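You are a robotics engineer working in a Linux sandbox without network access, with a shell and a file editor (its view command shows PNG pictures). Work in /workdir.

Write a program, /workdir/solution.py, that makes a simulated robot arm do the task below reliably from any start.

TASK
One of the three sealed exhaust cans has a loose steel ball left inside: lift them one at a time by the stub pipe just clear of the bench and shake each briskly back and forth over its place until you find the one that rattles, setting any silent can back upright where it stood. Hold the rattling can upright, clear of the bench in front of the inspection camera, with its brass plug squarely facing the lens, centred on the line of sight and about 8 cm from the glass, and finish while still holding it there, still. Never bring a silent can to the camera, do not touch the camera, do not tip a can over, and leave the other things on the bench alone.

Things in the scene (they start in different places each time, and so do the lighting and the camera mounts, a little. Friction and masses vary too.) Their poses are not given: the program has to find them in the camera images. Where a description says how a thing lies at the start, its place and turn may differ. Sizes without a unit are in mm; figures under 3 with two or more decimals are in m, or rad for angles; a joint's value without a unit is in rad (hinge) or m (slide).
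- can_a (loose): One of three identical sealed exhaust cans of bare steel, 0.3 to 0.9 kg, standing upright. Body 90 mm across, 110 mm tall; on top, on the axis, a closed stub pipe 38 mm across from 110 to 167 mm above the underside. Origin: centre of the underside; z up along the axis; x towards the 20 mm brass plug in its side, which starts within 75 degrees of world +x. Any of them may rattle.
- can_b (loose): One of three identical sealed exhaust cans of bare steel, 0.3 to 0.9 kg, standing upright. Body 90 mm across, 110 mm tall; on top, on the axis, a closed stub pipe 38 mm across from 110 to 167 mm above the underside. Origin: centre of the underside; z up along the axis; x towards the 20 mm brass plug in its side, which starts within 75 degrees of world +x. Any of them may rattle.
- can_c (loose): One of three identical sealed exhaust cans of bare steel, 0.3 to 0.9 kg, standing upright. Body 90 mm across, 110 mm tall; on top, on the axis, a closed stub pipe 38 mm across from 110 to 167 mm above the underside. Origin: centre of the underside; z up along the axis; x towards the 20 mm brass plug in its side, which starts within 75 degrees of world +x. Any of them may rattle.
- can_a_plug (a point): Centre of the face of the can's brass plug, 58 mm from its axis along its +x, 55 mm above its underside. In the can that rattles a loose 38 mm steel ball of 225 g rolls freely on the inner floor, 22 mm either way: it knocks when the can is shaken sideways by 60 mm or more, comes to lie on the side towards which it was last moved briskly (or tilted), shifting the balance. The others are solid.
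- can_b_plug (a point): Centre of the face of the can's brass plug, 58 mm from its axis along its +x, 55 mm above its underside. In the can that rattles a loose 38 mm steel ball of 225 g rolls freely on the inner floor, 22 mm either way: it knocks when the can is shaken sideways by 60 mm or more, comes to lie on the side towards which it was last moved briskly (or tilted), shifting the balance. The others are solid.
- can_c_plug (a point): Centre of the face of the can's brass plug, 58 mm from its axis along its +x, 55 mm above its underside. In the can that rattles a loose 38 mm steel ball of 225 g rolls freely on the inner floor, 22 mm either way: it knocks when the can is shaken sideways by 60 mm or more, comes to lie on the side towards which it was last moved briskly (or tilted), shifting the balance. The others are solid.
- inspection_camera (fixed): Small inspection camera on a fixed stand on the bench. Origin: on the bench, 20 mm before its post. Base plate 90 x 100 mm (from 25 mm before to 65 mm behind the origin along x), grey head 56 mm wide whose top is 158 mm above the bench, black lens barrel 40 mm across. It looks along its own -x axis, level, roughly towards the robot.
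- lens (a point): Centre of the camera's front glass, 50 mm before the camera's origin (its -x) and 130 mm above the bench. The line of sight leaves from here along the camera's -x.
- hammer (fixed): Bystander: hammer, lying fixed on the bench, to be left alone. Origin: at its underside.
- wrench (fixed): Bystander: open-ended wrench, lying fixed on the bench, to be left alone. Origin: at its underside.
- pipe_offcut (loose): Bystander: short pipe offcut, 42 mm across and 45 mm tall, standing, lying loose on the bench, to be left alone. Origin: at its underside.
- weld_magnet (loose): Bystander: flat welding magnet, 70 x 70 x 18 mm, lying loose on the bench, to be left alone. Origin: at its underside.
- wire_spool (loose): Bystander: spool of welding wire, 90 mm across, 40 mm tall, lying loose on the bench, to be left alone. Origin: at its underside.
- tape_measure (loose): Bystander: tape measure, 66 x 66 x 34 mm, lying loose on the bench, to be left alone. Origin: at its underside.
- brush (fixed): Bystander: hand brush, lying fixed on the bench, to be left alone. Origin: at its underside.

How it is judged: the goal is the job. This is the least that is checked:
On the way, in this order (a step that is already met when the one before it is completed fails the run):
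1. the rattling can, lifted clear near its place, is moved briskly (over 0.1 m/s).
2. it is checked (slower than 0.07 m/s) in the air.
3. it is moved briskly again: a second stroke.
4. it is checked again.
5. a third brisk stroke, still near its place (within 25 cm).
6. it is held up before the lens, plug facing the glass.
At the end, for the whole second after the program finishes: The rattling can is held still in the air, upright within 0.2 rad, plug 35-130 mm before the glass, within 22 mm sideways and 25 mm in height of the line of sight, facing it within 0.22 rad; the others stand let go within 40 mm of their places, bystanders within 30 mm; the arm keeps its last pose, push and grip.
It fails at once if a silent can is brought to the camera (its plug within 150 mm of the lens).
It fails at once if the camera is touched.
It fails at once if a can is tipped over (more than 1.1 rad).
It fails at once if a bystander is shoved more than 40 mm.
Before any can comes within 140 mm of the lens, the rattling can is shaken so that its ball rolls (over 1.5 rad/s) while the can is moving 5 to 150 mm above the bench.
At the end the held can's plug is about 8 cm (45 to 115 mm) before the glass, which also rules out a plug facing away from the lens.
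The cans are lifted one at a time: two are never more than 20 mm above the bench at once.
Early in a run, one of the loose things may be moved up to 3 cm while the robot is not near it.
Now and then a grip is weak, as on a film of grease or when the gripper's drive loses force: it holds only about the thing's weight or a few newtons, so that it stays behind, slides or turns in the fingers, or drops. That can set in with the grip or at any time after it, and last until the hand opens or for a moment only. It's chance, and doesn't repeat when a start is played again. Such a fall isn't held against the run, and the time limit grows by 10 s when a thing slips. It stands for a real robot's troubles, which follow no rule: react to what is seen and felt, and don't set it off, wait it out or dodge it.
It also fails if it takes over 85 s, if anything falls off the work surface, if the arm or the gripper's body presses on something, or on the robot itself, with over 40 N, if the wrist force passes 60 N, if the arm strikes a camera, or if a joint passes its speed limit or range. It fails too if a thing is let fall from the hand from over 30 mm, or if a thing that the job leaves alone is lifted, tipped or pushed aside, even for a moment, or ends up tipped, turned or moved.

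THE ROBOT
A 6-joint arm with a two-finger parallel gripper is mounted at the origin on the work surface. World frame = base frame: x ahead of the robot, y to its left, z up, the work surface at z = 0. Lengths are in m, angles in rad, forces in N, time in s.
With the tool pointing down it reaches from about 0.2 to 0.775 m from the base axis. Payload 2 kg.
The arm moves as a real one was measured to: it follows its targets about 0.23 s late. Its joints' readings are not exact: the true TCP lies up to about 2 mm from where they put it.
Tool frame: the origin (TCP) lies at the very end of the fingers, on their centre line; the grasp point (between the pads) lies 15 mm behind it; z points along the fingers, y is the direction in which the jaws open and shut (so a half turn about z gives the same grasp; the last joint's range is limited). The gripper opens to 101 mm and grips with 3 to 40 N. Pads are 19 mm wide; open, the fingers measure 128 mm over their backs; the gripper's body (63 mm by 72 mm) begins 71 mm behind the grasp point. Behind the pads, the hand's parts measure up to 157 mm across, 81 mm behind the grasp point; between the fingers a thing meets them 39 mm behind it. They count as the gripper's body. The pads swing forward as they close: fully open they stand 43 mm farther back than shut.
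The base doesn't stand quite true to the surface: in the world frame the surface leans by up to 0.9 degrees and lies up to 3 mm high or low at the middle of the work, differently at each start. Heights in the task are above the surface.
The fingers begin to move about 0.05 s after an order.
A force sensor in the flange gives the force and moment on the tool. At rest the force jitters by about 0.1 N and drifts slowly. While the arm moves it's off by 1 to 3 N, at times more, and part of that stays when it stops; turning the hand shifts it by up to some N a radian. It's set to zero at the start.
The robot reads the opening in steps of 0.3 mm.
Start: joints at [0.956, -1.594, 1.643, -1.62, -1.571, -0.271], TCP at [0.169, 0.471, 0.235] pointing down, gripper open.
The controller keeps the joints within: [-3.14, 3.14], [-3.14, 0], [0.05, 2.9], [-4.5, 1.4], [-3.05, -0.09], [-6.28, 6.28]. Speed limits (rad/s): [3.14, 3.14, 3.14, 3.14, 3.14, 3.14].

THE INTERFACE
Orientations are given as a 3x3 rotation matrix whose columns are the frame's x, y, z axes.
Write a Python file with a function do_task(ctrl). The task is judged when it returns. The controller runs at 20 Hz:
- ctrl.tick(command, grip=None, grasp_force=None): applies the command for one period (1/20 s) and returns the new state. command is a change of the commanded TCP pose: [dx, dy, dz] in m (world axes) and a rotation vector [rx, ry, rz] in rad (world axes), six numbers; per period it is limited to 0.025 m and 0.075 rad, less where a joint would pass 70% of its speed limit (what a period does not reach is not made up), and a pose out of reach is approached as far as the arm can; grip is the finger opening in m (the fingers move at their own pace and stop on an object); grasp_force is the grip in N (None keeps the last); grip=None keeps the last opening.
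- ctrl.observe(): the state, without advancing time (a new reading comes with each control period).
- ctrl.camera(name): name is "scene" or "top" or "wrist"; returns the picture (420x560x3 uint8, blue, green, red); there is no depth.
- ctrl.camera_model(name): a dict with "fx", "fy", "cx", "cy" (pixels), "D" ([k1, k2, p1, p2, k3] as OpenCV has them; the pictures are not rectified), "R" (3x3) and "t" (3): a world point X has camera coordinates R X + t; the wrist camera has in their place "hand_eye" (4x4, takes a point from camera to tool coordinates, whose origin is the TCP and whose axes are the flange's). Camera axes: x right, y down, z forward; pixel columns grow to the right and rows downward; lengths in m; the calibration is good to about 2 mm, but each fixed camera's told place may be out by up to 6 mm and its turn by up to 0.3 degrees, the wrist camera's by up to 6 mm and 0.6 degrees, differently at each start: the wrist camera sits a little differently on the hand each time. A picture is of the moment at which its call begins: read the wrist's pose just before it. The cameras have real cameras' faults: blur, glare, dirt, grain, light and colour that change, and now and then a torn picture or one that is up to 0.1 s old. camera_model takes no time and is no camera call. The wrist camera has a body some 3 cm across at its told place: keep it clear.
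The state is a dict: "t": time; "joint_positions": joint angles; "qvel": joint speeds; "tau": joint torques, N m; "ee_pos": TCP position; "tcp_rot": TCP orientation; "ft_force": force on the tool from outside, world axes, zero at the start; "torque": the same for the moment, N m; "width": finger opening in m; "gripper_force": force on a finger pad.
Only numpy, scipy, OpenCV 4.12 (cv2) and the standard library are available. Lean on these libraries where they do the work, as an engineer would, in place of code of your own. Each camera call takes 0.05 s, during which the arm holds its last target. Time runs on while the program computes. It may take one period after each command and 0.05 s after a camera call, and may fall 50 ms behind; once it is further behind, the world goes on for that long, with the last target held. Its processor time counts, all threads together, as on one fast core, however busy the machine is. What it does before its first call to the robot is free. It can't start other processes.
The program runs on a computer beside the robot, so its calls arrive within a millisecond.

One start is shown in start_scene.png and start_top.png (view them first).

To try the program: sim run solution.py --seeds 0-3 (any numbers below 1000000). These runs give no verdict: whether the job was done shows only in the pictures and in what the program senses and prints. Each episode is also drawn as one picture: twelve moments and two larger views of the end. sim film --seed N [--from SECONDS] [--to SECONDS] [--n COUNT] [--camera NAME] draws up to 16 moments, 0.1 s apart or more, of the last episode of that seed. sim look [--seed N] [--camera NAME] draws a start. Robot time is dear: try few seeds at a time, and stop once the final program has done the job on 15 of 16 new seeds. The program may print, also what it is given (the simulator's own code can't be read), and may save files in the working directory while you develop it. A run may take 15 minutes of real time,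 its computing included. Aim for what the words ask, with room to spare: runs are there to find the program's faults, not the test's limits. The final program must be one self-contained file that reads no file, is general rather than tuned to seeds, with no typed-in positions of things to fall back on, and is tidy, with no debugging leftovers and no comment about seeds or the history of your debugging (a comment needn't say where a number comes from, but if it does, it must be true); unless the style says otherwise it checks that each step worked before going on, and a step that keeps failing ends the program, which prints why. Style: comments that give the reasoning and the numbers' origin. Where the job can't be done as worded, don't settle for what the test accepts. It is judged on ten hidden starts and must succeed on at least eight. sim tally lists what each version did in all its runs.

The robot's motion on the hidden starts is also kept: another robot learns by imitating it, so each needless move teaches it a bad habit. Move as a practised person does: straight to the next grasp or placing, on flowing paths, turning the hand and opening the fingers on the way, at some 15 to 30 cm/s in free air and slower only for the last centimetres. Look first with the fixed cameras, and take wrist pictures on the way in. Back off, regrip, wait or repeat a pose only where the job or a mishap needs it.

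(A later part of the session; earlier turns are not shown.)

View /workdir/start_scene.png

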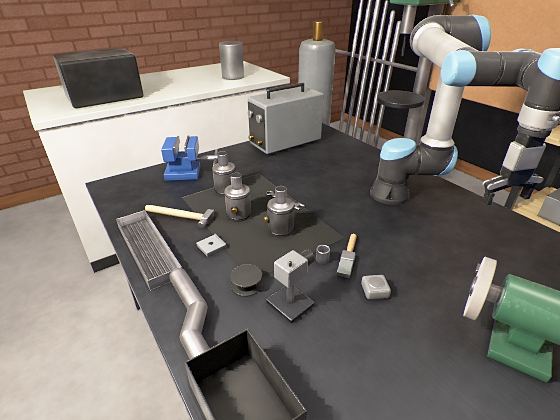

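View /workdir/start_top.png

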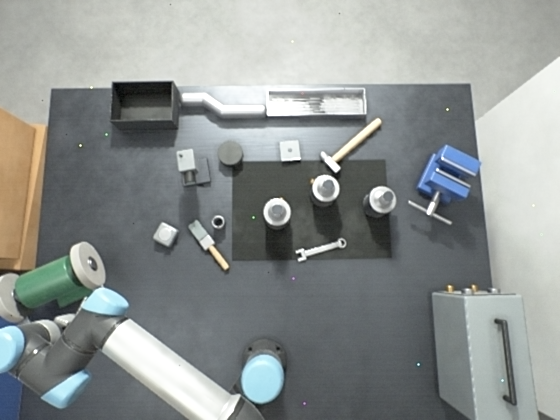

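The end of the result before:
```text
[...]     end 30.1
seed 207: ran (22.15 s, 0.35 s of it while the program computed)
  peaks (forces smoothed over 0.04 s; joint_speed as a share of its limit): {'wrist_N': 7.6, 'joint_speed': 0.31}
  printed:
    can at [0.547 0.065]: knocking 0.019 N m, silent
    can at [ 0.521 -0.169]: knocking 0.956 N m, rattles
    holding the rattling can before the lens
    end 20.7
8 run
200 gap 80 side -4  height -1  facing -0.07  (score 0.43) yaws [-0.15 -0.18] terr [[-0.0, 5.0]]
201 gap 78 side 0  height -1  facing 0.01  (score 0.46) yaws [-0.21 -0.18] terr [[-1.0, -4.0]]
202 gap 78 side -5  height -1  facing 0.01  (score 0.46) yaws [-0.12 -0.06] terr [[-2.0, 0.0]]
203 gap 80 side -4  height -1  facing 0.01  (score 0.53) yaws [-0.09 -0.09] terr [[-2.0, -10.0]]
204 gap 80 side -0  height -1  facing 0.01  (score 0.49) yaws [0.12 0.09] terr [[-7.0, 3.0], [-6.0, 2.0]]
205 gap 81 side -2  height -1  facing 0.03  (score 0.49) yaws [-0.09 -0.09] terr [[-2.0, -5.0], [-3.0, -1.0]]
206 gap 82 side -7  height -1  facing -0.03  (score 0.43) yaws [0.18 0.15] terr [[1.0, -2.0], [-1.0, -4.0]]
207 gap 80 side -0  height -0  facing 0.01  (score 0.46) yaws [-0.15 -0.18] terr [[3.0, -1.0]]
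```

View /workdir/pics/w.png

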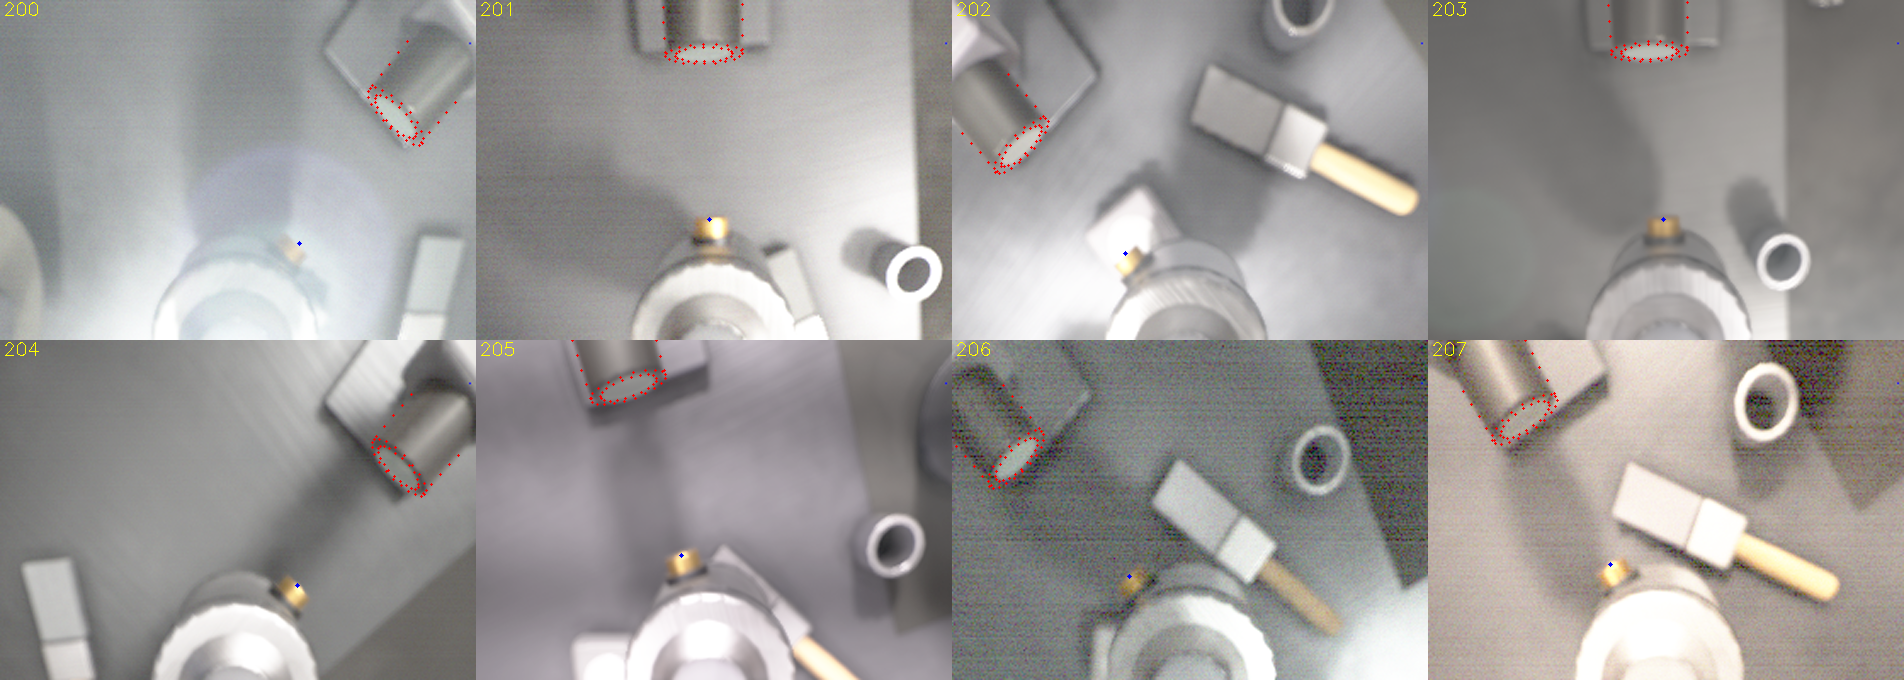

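```bash
cd /workdir; python3 dev/ev.py 200 | head -14; python3 dev/ev.py 204 | sed -n 9,26p; python3 dev/ev.py 205 | sed -n 10,26p; python3 - <<'E'
import pickle,numpy as np
np.set_printoptions(suppress=True,linewidth=200)
for k,a,b in((200,4.6,5.6),(205,12.8,13.8)):
  L=pickle.load(open(f'data/run_{k}.pkl','rb'))
  for c,g,s in L['log']:
    if a<s['t']<b: print(k,round(s['t'],2),(s['ee_pos']*1000).round(1),s['ft_force'].round(1),s['torque'].round(2),round(s['width']*1000,1),round(s['gripper_force'],1))
E
python3 dev/ov.py 200 205
```

View /workdir/pics/w.png

```text
sight        3.17-3.23  (array([500.8,  94.5,   0. ]), np.float64(-0.89)) seat None 0.0
sight        4.08-4.12  (array([499.3,  94.5,   0. ]), np.float64(-0.88)) seat None 0.0
reach_for    0.68-4.12  (array([499.3,  94.5,   0. ]), np.float64(-0.88)) seat None 0.0
close        4.12-4.78  (array([499.3,  94.5,   0. ]), np.float64(-0.88)) seat [   0.    0. -126.] 0.0
measure_seat 5.42-5.47   seat [   0.    0. -126.] 0.0
measure_seat 5.47-5.53   seat [   0.    0. -126.] 0.0
measure_seat 5.53-5.58 [   0.6    0.4 -150.5]  seat [   0.    0. -126.] 0.0
measure_seat 5.58-5.62 [   0.8    0.6 -152. ]  seat [   0.    0. -126.] 0.0
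sight        6.08-6.12  (array([499.3,  94.9,   0. ]), np.float64(-0.89)) seat [   0.8    0.6 -152. ] 0.0
sight        6.67-6.72  (array([499.3,  94.9,   0. ]), np.float64(-0.89)) seat [   0.8    0.6 -152. ] 0.0
recover      5.58-6.72  (array([499.3,  94.9,   0. ]), np.float64(-0.89)) seat [   0.8    0.6 -152. ] 0.0
close        6.72-7.38  (array([499.3,  94.9,   0. ]), np.float64(-0.89)) seat [   0.    0. -126.] 0.0
measure_seat 8.03-8.07 [   0.    0. -126.]  seat [   0.    0. -126.] 0.0
lift         7.38-8.07   seat [   0.    0. -126.] 6.3
shake        6.65-9.60 0.023  seat [   1.3    1.1 -126. ] 5.2
set_down     9.60-10.85  (array([540.5, -54.1,   2.2]), np.float64(-0.95)) seat [   1.3    1.1 -126. ] 5.2
sight        10.85-10.90  (array([539. , -54.8,   2.2]), np.float64(-0.93)) seat [   1.3    1.1 -126. ] 5.2
sight        12.55-12.60  (array([ 349.3, -252.7,    2.3]), np.float64(-0.69)) seat [   1.3    1.1 -126. ] 5.2
sight        13.45-13.50  (array([ 348.5, -252.7,    2.3]), np.float64(-0.68)) seat [   1.3    1.1 -126. ] 5.2
reach_for    11.05-13.50  (array([ 348.5, -252.7,    2.3]), np.float64(-0.68)) seat [   1.3    1.1 -126. ] 5.2
close        13.50-14.15  (array([ 348.5, -252.7,    2.3]), np.float64(-0.68)) seat [   0.    0. -126.] 0.0
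measure_seat 14.80-14.85 [   1.     0.8 -153.5]  seat [   0.    0. -126.] 0.0
sight        15.30-15.35  (array([ 348.7, -252.8,    2.3]), np.float64(-0.68)) seat [   1.     0.8 -153.5] 0.0
sight        15.90-15.95  (array([ 349.5, -252.8,    2.3]), np.float64(-0.68)) seat [   1.     0.8 -153.5] 0.0
recover      14.80-15.95  (array([ 349.5, -252.8,    2.3]), np.float64(-0.68)) seat [   1.     0.8 -153.5] 0.0
close        15.95-16.60  (array([ 349.5, -252.8,    2.3]), np.float64(-0.68)) seat [   0.    0. -126.] 0.0
measure_seat 17.25-17.30 [  -0.7    0.  -126. ]  seat [   0.    0. -126.] 0.0
lift         16.60-17.30   seat [  -0.7    0.  -126. ] 5.6
measure_seat 20.20-20.25 [  -0.    0. -126.]  seat [  -0.7    0.  -126. ] 5.6
shake        17.30-20.25 0.021  seat [  -0.7    0.  -126. ] 5.6
set_down     20.25-21.50  (array([ 348.5, -252.8,    2.3]), np.float64(-0.68)) seat [  -0.7    0.  -126. ] 5.6
sight        21.50-21.55  (array([ 349.2, -252.8,    2.3]), np.float64(-0.68)) seat [  -0.7    0.  -126. ] 5.6
sight        9.90-9.95  (array([485.3,  20.3,   3. ]), np.float64(-0.86)) seat [   0.1   -0.7 -126. ] 6.6
sight        11.35-11.40  (array([ 477.5, -198. ,    0.8]), np.float64(-1.03)) seat [   0.1   -0.7 -126. ] 6.6
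sight        12.25-12.30  (array([ 476.8, -196.5,    0.8]), np.float64(-1.02)) seat [   0.1   -0.7 -126. ] 6.6
reach_for    10.10-12.30  (array([ 476.8, -196.5,    0.8]), np.float64(-1.02)) seat [   0.1   -0.7 -126. ] 6.6
close        12.30-12.95  (array([ 476.8, -196.5,    0.8]), np.float64(-1.02)) seat [   0.    0. -126.] 0.0
measure_seat 13.60-13.65   seat [   0.    0. -126.] 0.0
measure_seat 13.65-13.70   seat [   0.    0. -126.] 0.0
measure_seat 13.70-13.75 [   0.6   -0.2 -149. ]  seat [   0.    0. -126.] 0.0
measure_seat 13.75-13.80 [   0.6   -0.2 -149. ]  seat [   0.    0. -126.] 0.0
sight        14.25-14.30  (array([ 476.4, -196.8,    0.8]), np.float64(-1.02)) seat [   0.6   -0.2 -149. ] 0.0
sight        14.85-14.90  (array([ 477.2, -196.1,    0.8]), np.float64(-1.04)) seat [   0.6   -0.2 -149. ] 0.0
recover      13.75-14.90  (array([ 477.2, -196.1,    0.8]), np.float64(-1.04)) seat [   0.6   -0.2 -149. ] 0.0
close        14.90-15.55  (array([ 477.2, -196.1,    0.8]), np.float64(-1.04)) seat [   0.    0. -126.] 0.0
measure_seat 16.20-16.25 [  -0.7   -0.2 -126. ]  seat [   0.    0. -126.] 0.0
lift         15.55-16.25   seat [  -0.7   -0.2 -126. ] 4.6
measure_seat 19.15-19.20 [  -0.    0. -126.]  seat [  -0.7   -0.2 -126. ] 4.6
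shake        16.25-19.20 0.018  seat [  -0.7   -0.2 -126. ] 4.6
200 4.62 [499.3  94.5 126. ] [0.5 0.  0.4] [-0.02  0.    0.01] 47.2 0.0
200 4.67 [499.3  94.5 126. ] [ 0.7  0.2 -0.1] [-0.01  0.    0.  ] 38.8 0.0
200 4.72 [499.5  94.5 126.3] [-0.3  1.   3.3] [0.2  0.16 0.01] 36.9 37.7
200 4.78 [499.5  94.5 126.3] [0.1 0.8 3.8] [ 0.14  0.06 -0.01] 36.9 37.7
200 4.83 [499.5  94.5 126.3] [-0.1  0.9  4. ] [ 0.14  0.04 -0.  ] 36.9 37.7
200 4.88 [499.5  94.5 126.3] [1.5 1.2 1.2] [ 0.12 -0.32  0.01] 36.9 37.7
200 4.92 [499.2  94.5 126.5] [ 0.8  0.3 -3.6] [ 0.01 -0.16 -0.  ] 36.9 37.1
200 4.97 [499.   94.5 127.2] [ 0.6  0.3 -3.4] [ 0.08 -0.1  -0.  ] 36.9 37.1
200 5.03 [499.   94.5 129. ] [ 0.3  0.4 -3.6] [ 0.08 -0.03 -0.  ] 36.9 33.8
200 5.08 [499.   94.5 131.8] [-0.1  0.6 -3.5] [ 0.07 -0.02 -0.  ] 36.9 32.3
200 5.12 [499.1  94.5 135.2] [ 0.5  1.1 -2.8] [ 0.03 -0.01  0.  ] 36.9 31.7
200 5.17 [499.2  94.5 139. ] [ 0.8  0.1 -2.3] [-0.   -0.02  0.02] 36.9 27.9
200 5.22 [499.3  94.5 142.7] [ 0.8  0.7 -2.9] [-0.02 -0.03  0.01] 36.9 28.2
200 5.28 [499.3  94.5 145.7] [ 0.3  0.2 -2.1] [-0.03 -0.03  0.  ] 36.6 30.0
200 5.33 [499.3  94.5 148. ] [-0.  -0.1 -3. ] [-0.03 -0.04  0.  ] 36.6 30.0
200 5.38 [499.3  94.5 149.6] [ 0.1  0.  -2.4] [-0.03 -0.05  0.01] 36.6 30.0
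200 5.42 [499.3  94.5 150.7] [ 0.1 -0.1 -2.4] [-0.01 -0.06  0.  ] 36.3 30.0
205 12.85 [ 476.8 -196.6  126.8] [-1.2 -0.6  0.1] [-0.    0.02  0.05] 38.8 0.0
205 12.9 [ 476.9 -196.6  127.1] [-2.1 -0.6  3.6] [0.26 0.15 0.07] 36.9 37.9
205 12.95 [ 476.9 -196.6  127.1] [-2.1 -0.8  4.7] [0.18 0.13 0.07] 36.9 37.8
205 13.0 [ 476.9 -196.6  127.1] [-2.  -0.6  4.5] [0.16 0.1  0.08] 36.9 37.8
205 13.05 [ 476.9 -196.6  127.1] [-1.  -1.1  2.1] [-0.   -0.16  0.06] 36.9 37.7
205 13.1 [ 476.7 -196.5  127.2] [-1.3 -0.7 -3.5] [-0.02 -0.    0.05] 36.9 37.6
205 13.15 [ 476.5 -196.3  127.9] [-1.6 -0.9 -4.1] [-0.01  0.01  0.05] 36.9 37.6
205 13.2 [ 476.5 -196.3  129.7] [-1.3 -0.9 -4.9] [-0.02  0.    0.04] 36.9 37.6
205 13.25 [ 476.5 -196.3  132.4] [-1.9 -1.1 -4.5] [-0.01  0.01  0.05] 36.9 37.6
205 13.3 [ 476.5 -196.3  135.9] [-1.8 -0.6 -4.3] [0.   0.01 0.04] 36.6 37.5
205 13.35 [ 476.6 -196.4  139.7] [-1.2 -0.1 -3.3] [ 0.03 -0.01  0.05] 36.6 37.5
205 13.4 [ 476.7 -196.4  143.3] [-1.9 -0.3 -3. ] [ 0.05 -0.02  0.06] 36.3 37.4
205 13.45 [ 476.7 -196.5  146.4] [-1.4 -0.5 -3. ] [ 0.05 -0.04  0.05] 36.3 37.4
205 13.5 [ 476.8 -196.5  148.7] [-1.6 -0.  -3. ] [ 0.01 -0.03  0.05] 36.3 37.4
205 13.55 [ 476.7 -196.5  150.3] [-1.5 -0.5 -2.9] [-0.01 -0.03  0.05] 36.0 37.4
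205 13.6 [ 476.7 -196.4  151.4] [-1.3 -0.6 -3.1] [-0.03 -0.04  0.05] 36.0 37.4
```

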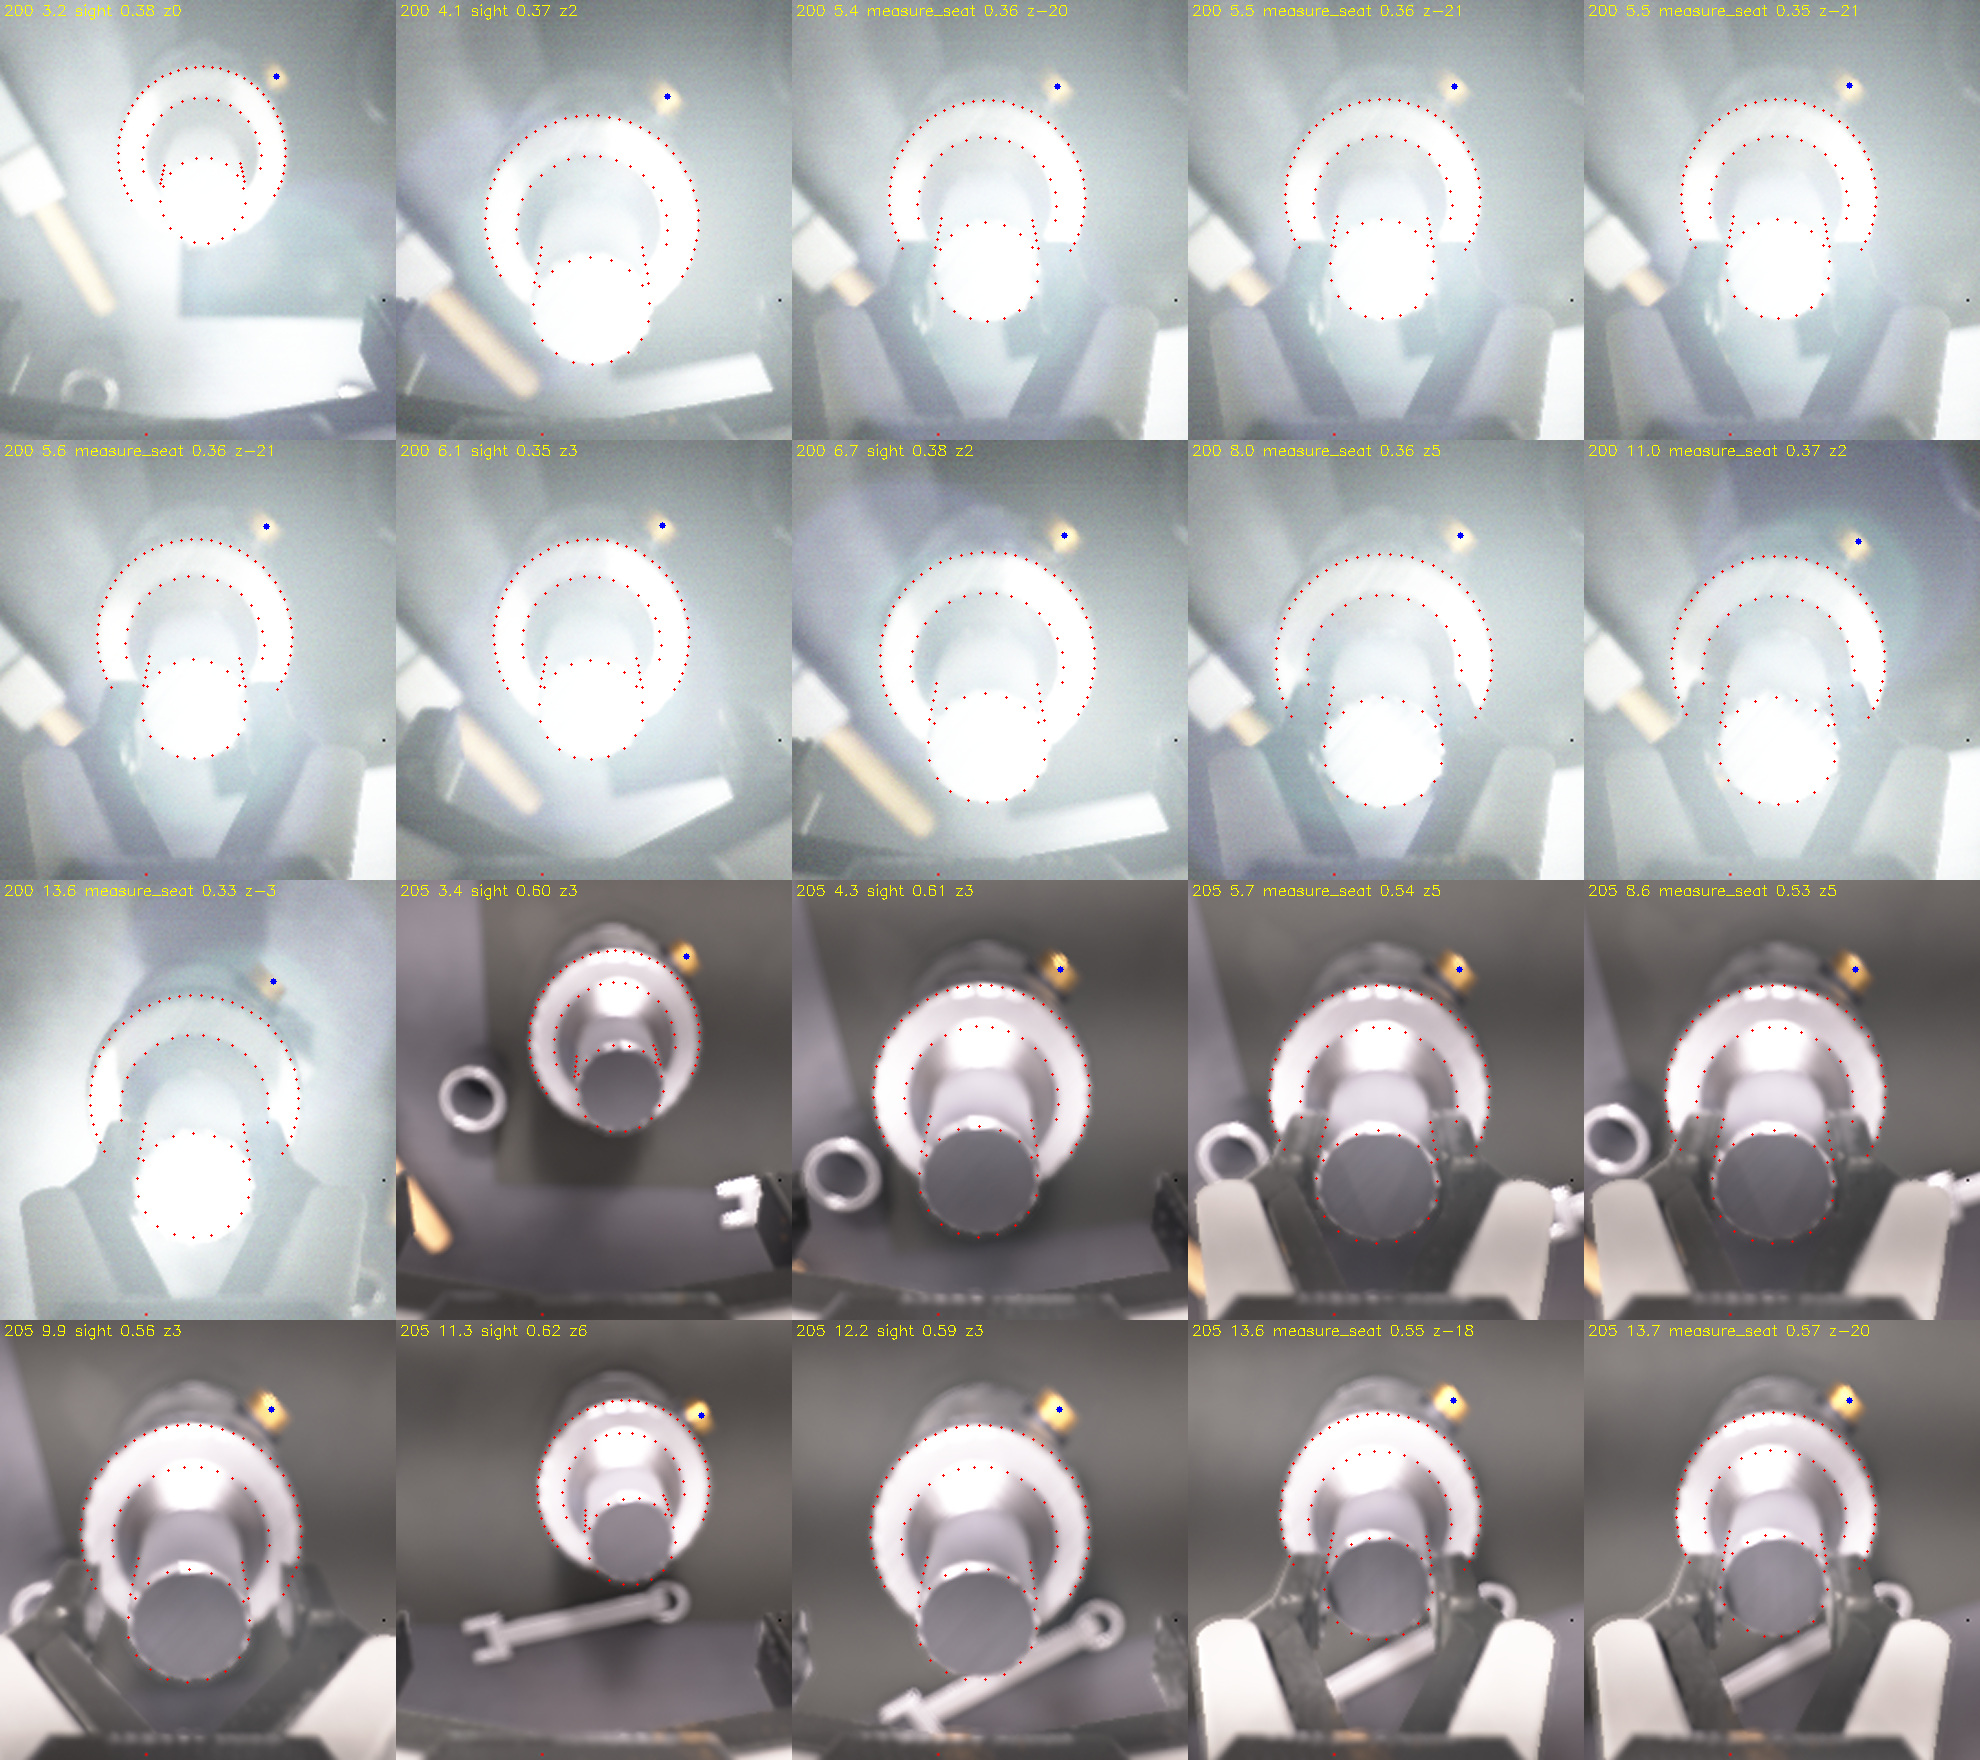

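```bash
cd /workdir; sed -i 's/rattling ones 0.25 and more/rattling ones 0.2 and more/' solution.py; sim run solution.py --seeds 208-215 | tee dev/last.txt | grep -v drawn
python3 - <<'E'
import re,cv2,numpy as np,pickle
fs=re.findall(r'picture: (\S+)',open('dev/last.txt').read())
ims=[cv2.resize(cv2.imread(f)[675:],None,fx=.8,fy=.8,interpolation=cv2.INTER_AREA) for f in fs]
cv2.imwrite('pics/w.png',np.vstack([np.hstack(ims[j:j+2]) for j in range(0,8,2)]))
ims=[]
for k in range(200,208):
    L=pickle.load(open(f'data/run_{k}.pkl','rb'));t=[cv2.cvtColor(p[2],cv2.COLOR_BGR2GRAY)[100:320,110:440] for p in L['pics'] if p[0]=='top']
    ims.append(cv2.resize(cv2.merge([t[-1],t[-1],t[0]]),None,fx=1.5,fy=1.5,interpolation=cv2.INTER_CUBIC))
cv2.imwrite('pics/z.png',np.vstack([np.hstack(ims[:4]),np.hstack(ims[4:])]))
E
```

View /workdir/pics/w.png

View /workdir/pics/z.png

```text
seed 208: ran (13.39 s, 0.34 s of it while the program computed)
  peaks (forces smoothed over 0.04 s; joint_speed as a share of its limit): {'wrist_N': 8.85, 'joint_speed': 0.45}
  printed:
    can at [ 0.424 -0.025]: knocking 0.599 N m, rattles
    holding the rattling can before the lens
seed 209: ran (25.65 s, 0.35 s of it while the program computed)
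  peaks (forces smoothed over 0.04 s; joint_speed as a share of its limit): {'wrist_N': 11.47, 'joint_speed': 0.54}
  printed:
    can at [ 0.562 -0.032]: knocking 0.015 N m, silent
    can at [ 0.383 -0.181]: knocking 0.654 N m, rattles
    holding the rattling can before the lens
seed 210: ran (31.7 s, 0.35 s of it while the program computed)
  peaks (forces smoothed over 0.04 s; joint_speed as a share of its limit): {'wrist_N': 11.6, 'joint_speed': 0.29}
  printed:
    can at [0.507 0.035]: knocking 0.019 N m, silent
    can at [ 0.451 -0.167]: knocking 0.035 N m, silent
    can at [ 0.487 -0.474]: knocking 0.582 N m, rattles
    holding the rattling can before the lens
seed 211: ran (11.99 s, 0.34 s of it while the program computed)
  peaks (forces smoothed over 0.04 s; joint_speed as a share of its limit): {'wrist_N': 7.96, 'joint_speed': 0.23}
  printed:
    can at [0.489 0.072]: knocking 0.498 N m, rattles
    holding the rattling can before the lens
seed 212: ran (12.37 s, 0.32 s of it while the program computed)
  peaks (forces smoothed over 0.04 s; joint_speed as a share of its limit): {'wrist_N': 7.43, 'joint_speed': 0.3}
  printed:
    can at [0.424 0.005]: knocking 0.917 N m, rattles
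    holding the rattling can before the lens
seed 213: ran (30.45 s, 0.35 s of it while the program computed)
  peaks (forces smoothed over 0.04 s; joint_speed as a share of its limit): {'wrist_N': 17.66, 'joint_speed': 0.36}
  printed:
    can at [0.46  0.014]: knocking 0.013 N m, silent
    can at [ 0.584 -0.19 ]: knocking 0.020 N m, silent
    can at [ 0.493 -0.355]: knocking 0.403 N m, rattles
    holding the rattling can before the lens
seed 214: ran (22.42 s, 0.38 s of it while the program computed)
  peaks (forces smoothed over 0.04 s; joint_speed as a share of its limit): {'wrist_N': 19.7, 'joint_speed': 0.27}
  printed:
    can at [ 0.428 -0.031]: knocking 0.020 N m, silent
    can at [ 0.58  -0.145]: knocking 0.485 N m, rattles
    holding the rattling can before the lens
seed 215: ran (12.54 s, 0.34 s of it while the program computed)
  peaks (forces smoothed over 0.04 s; joint_speed as a share of its limit): {'wrist_N': 6.69, 'joint_speed': 0.21}
  printed:
    can at [0.603 0.017]: knocking 0.410 N m, rattles
    holding the rattling can before the lens
8 run
```

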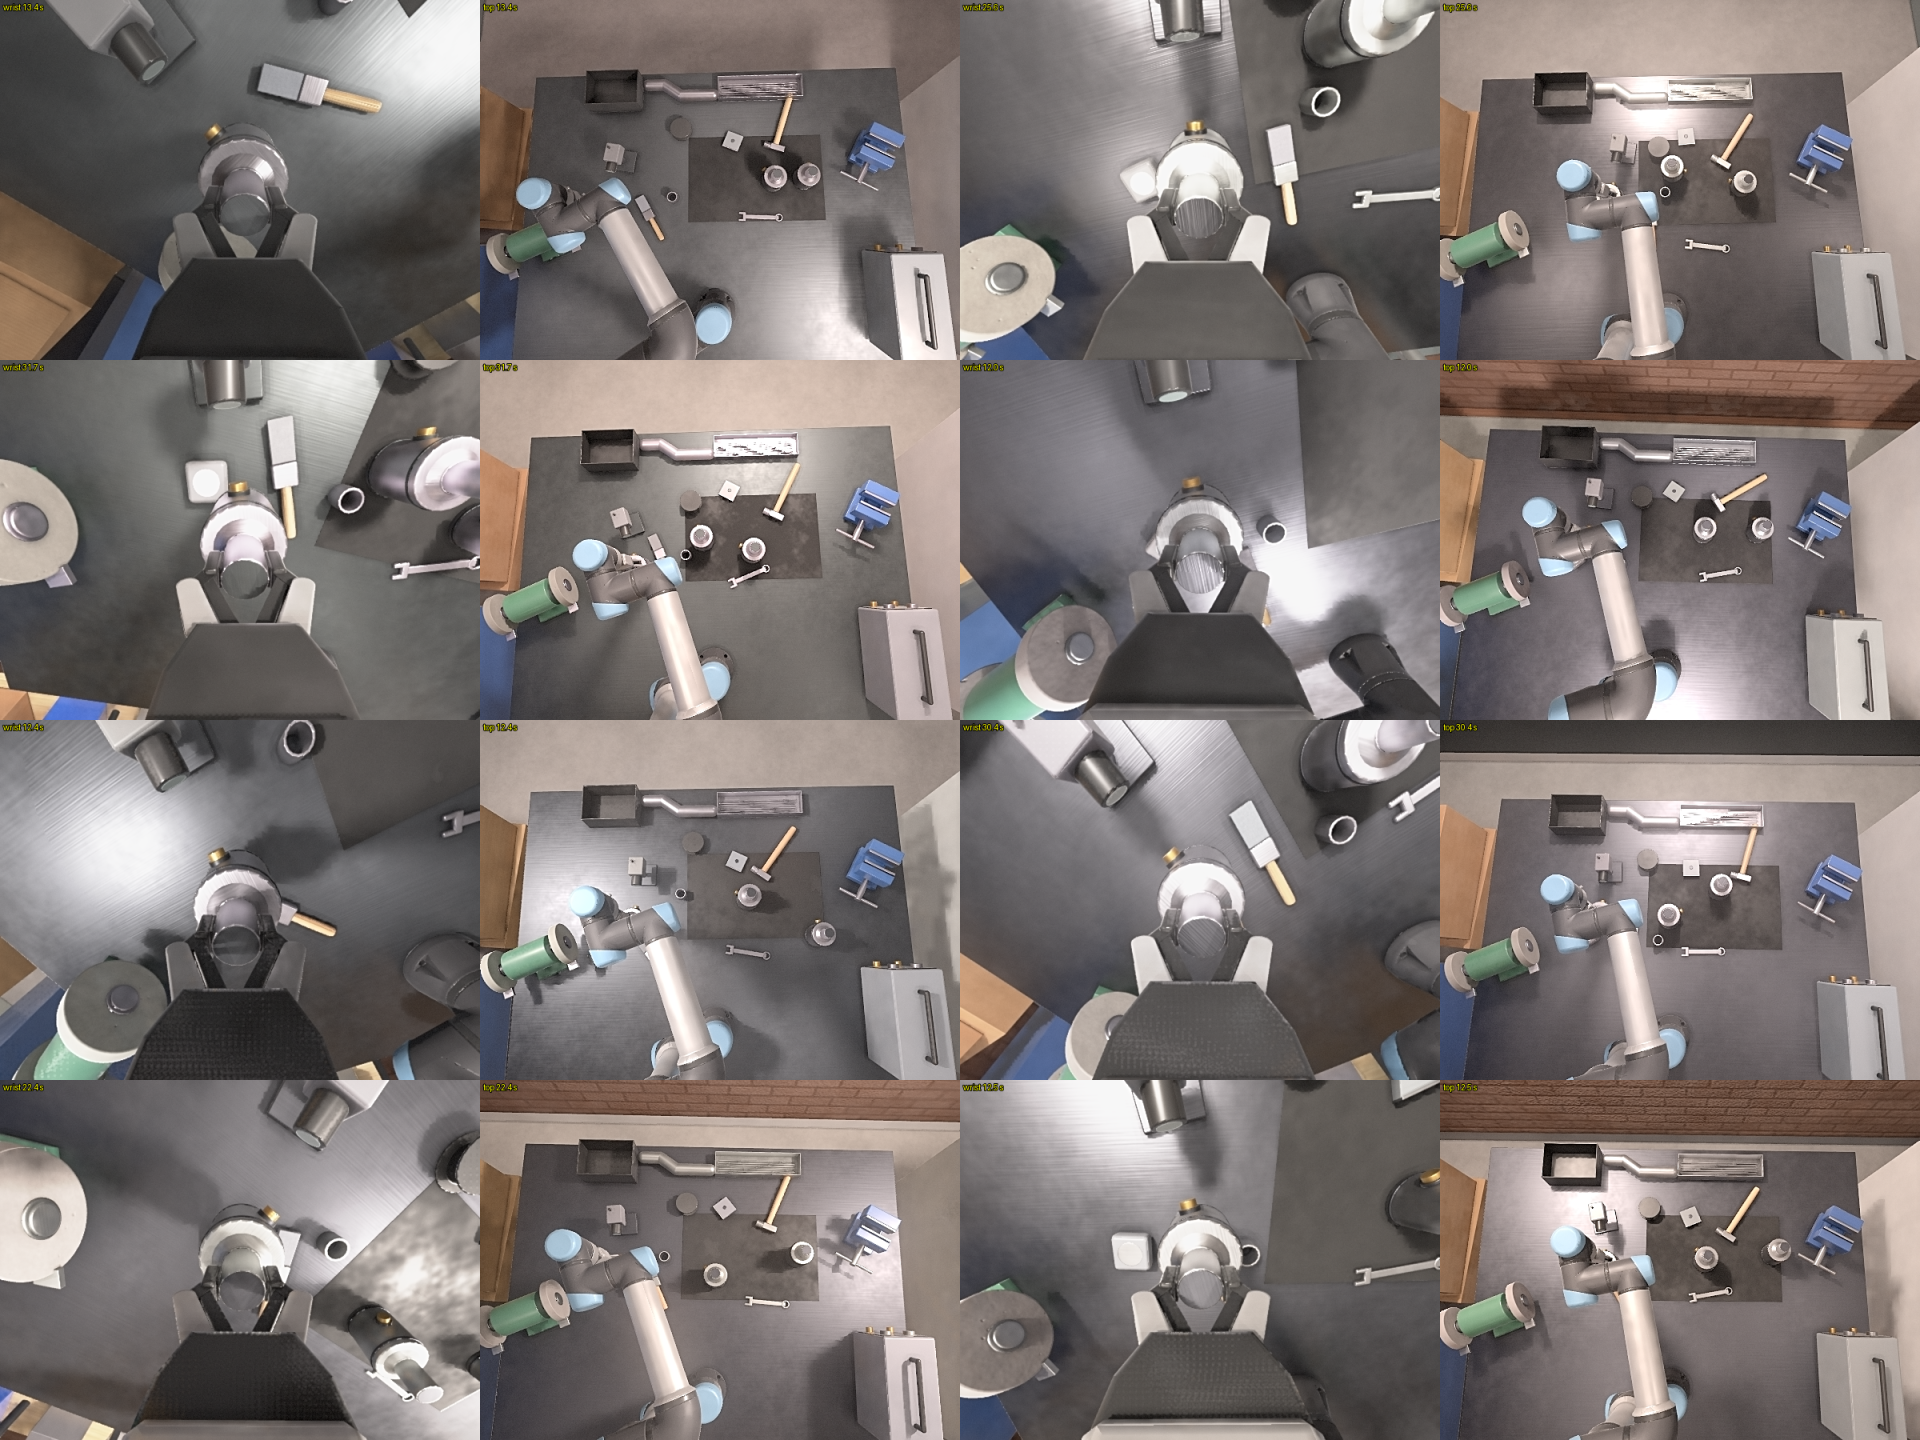

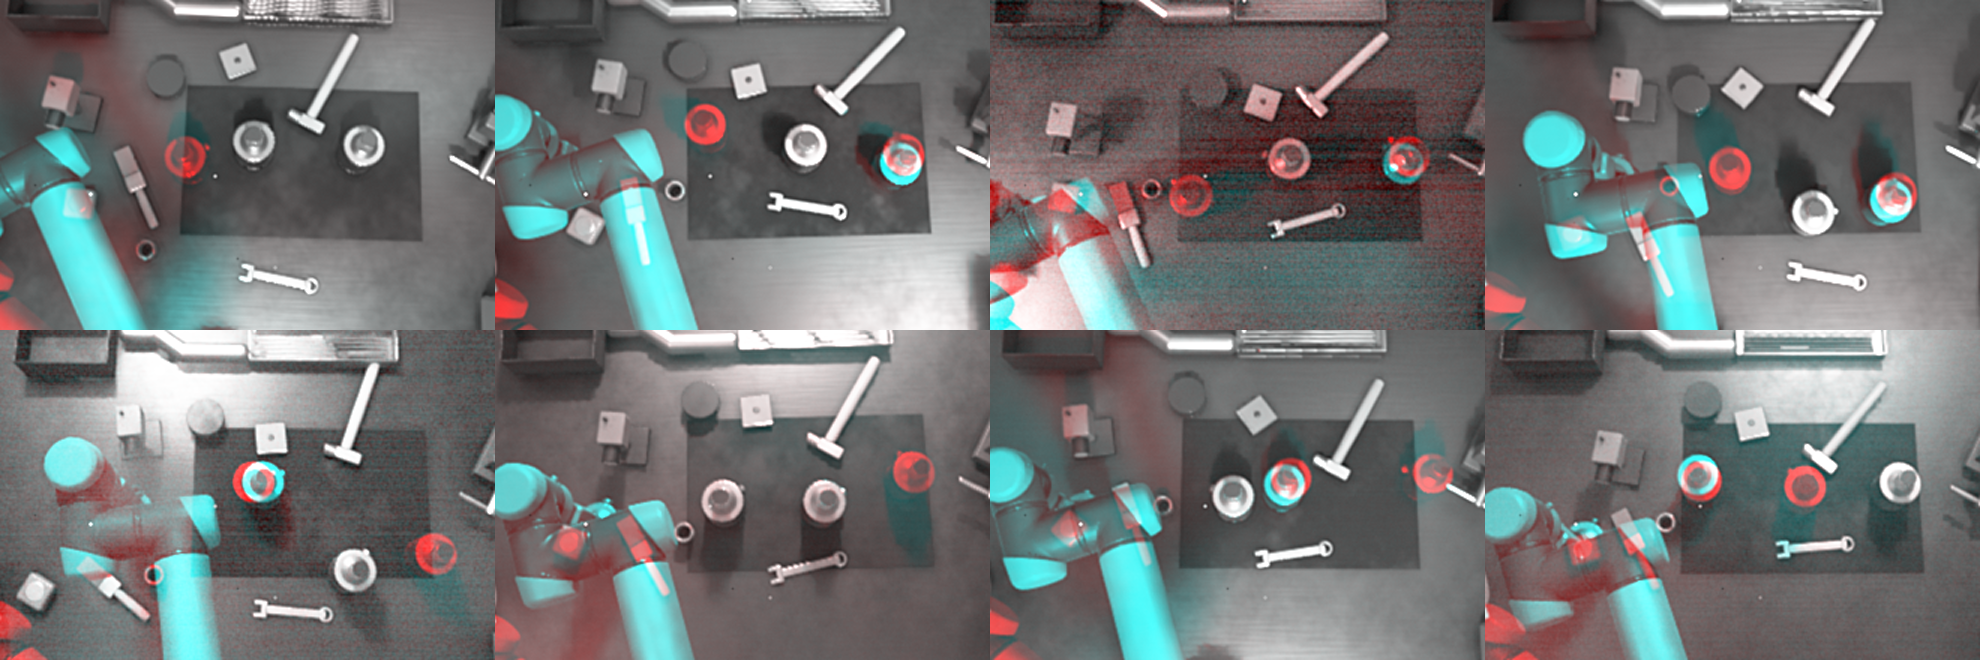

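```bash
cd /workdir; python3 - <<'E'
import pickle,numpy as np
for k in range(200,208):
    L=pickle.load(open(f'data/run_{k}.pkl','rb'))
    print(k,[('untouched' if c['home'] is None else 'pre-grip shift %.0f, put-back err %.0f'%(1e3*np.linalg.norm((c['home']-c['seen_from_top'])[:2]),1e3*np.linalg.norm((c['home']-c['place'])[:2]))) for c in L['cans']])
E
sim film --seed 209 --from 3 --to 25 --n 16 --camera wrist; sim tally | tail -30; rm -rf __pycache__
```

```text
200 ['pre-grip shift 5, put-back err 0', 'untouched', 'untouched']
201 ['pre-grip shift 5, put-back err 0', 'untouched', 'untouched']
202 ['pre-grip shift 2, put-back err 0', 'untouched', 'untouched']
203 ['pre-grip shift 10, put-back err 0', 'untouched', 'untouched']
204 ['pre-grip shift 7, put-back err 2', 'pre-grip shift 15, put-back err 2', 'pre-grip shift 6, put-back err 0']
205 ['pre-grip shift 6, put-back err 3', 'pre-grip shift 3, put-back err 2', 'pre-grip shift 27, put-back err 0']
206 ['pre-grip shift 18, put-back err 0', 'pre-grip shift 2, put-back err 2', 'pre-grip shift 4, put-back err 0']
207 ['pre-grip shift 16, put-back err 1', 'pre-grip shift 3, put-back err 0', 'untouched']
picture: /workdir/pics/part_1_209.png
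versions 1-8: 73 runs
version 9, dev/rec.py: 1 runs, on seeds 19; peak wrist force 7 N, highest fall 2 mm, largest shift of a thing to be left alone 450 mm
version 10, dev/rec.py: 1 runs, on seeds 19; peak wrist force 7 N, highest fall 10 mm, largest shift of a thing to be left alone 461 mm
version 11, dev/rec.py: 1 runs, on seeds 19; peak wrist force 15 N, highest fall 1 mm, largest shift of a thing to be left alone 460 mm
version 12, dev/rec.py: 1 runs, on seeds 19; peak wrist force 40 N, highest fall 12 mm, largest shift of a thing to be left alone 65 mm
version 13, dev/rec.py: 1 runs, on seeds 19; peak wrist force 10 N, highest fall 16 mm, largest shift of a thing to be left alone 447 mm
version 14, dev/rec.py: 1 runs, on seeds 9; peak wrist force 9 N, highest fall 49 mm, largest shift of a thing to be left alone 561 mm
version 15, dev/rec.py: 1 runs, on seeds 9; peak wrist force 14 N, highest fall 1 mm, largest shift of a thing to be left alone 521 mm
version 16, dev/rec.py: 1 runs, on seeds 9; peak wrist force 14 N, highest fall 1 mm, largest shift of a thing to be left alone 550 mm
version 17, dev/rec.py: 1 runs, on seeds 9; peak wrist force 8 N, highest fall 12 mm, largest shift of a thing to be left alone 548 mm
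version 18, dev/rec.py: 1 runs, on seeds 9; peak wrist force 19 N, highest fall 1 mm, largest shift of a thing to be left alone 533 mm
version 19, dev/rec.py: 8 runs, on seeds 200-207; peak wrist force 21 N, highest fall 2 mm, largest shift of a thing to be left alone 773 mm
version 20, solution.py as it stands: 8 runs, on seeds 208-215; peak wrist force 20 N, highest fall 1 mm, largest shift of a thing to be left alone 790 mm
```

View /workdir/pics/part_1_209.png

```bash
cd /workdir; python3 - <<'E'
import pickle,numpy as np
for k in (9,19,204,205,206):
    L=pickle.load(open(f'data/run_{k}.pkl','rb'));c=max(L['cans'],key=lambda c:c['knock']);e=L['log'][-1][2]['ee_pos']
    print(k,'rattling can carried %.0f mm'%(1e3*np.linalg.norm(e-[0,0,.126]-c['home'])))
E
```

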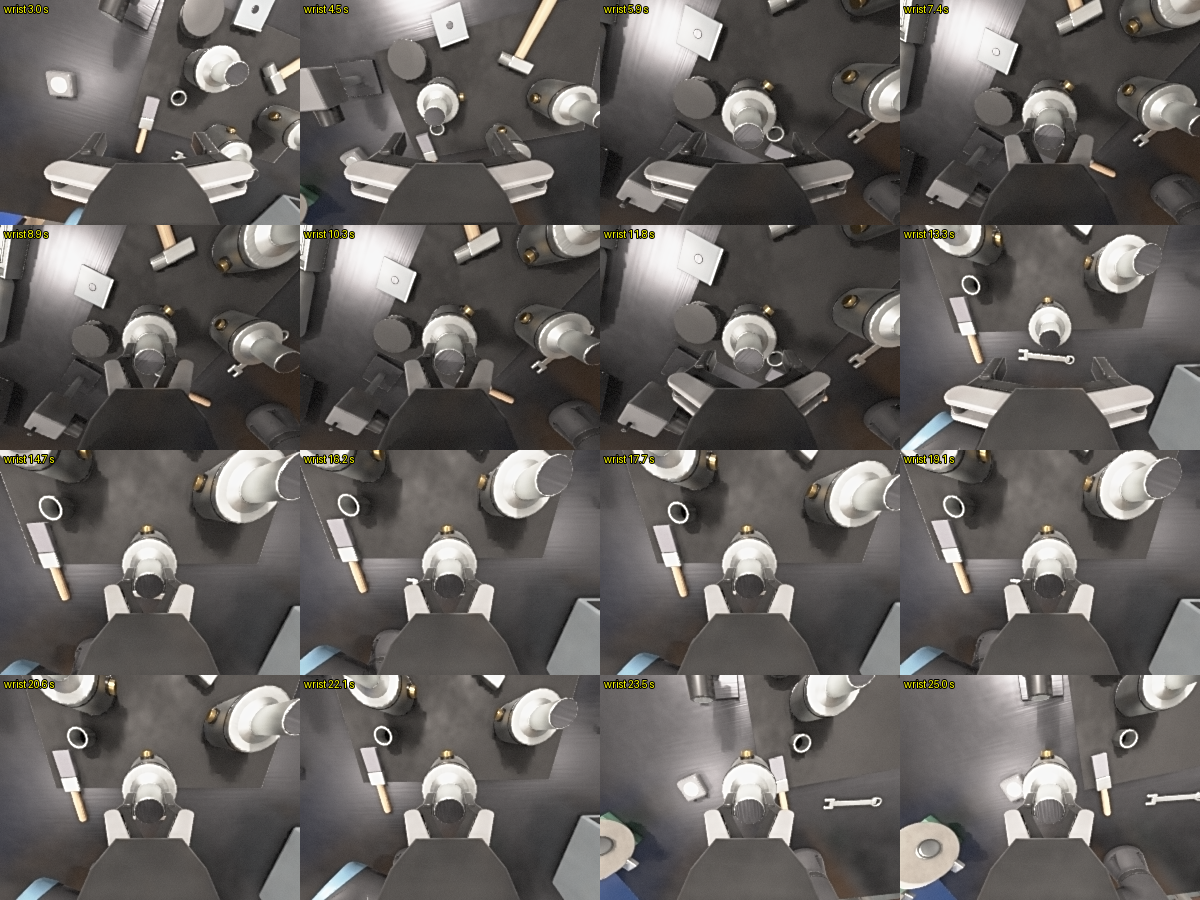

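```text
9 rattling can carried 539 mm
19 rattling can carried 427 mm
204 rattling can carried 647 mm
205 rattling can carried 684 mm
206 rattling can carried 758 mm
```

```bash
cd /workdir; sed -i 's/rattling ones 0.2 and more/rattling ones mostly 0.2 to 1/' solution.py; grep -n "^KNOCK" solution.py; python3 -B -c "import solution; print('imports ok')"; grep -niE "seed|open\(|pickle|debug" solution.py
```

```text
48:KNOCK = 0.11         # N m; solid cans measure about 0.02, rattling ones mostly 0.2 to 1
imports ok
```

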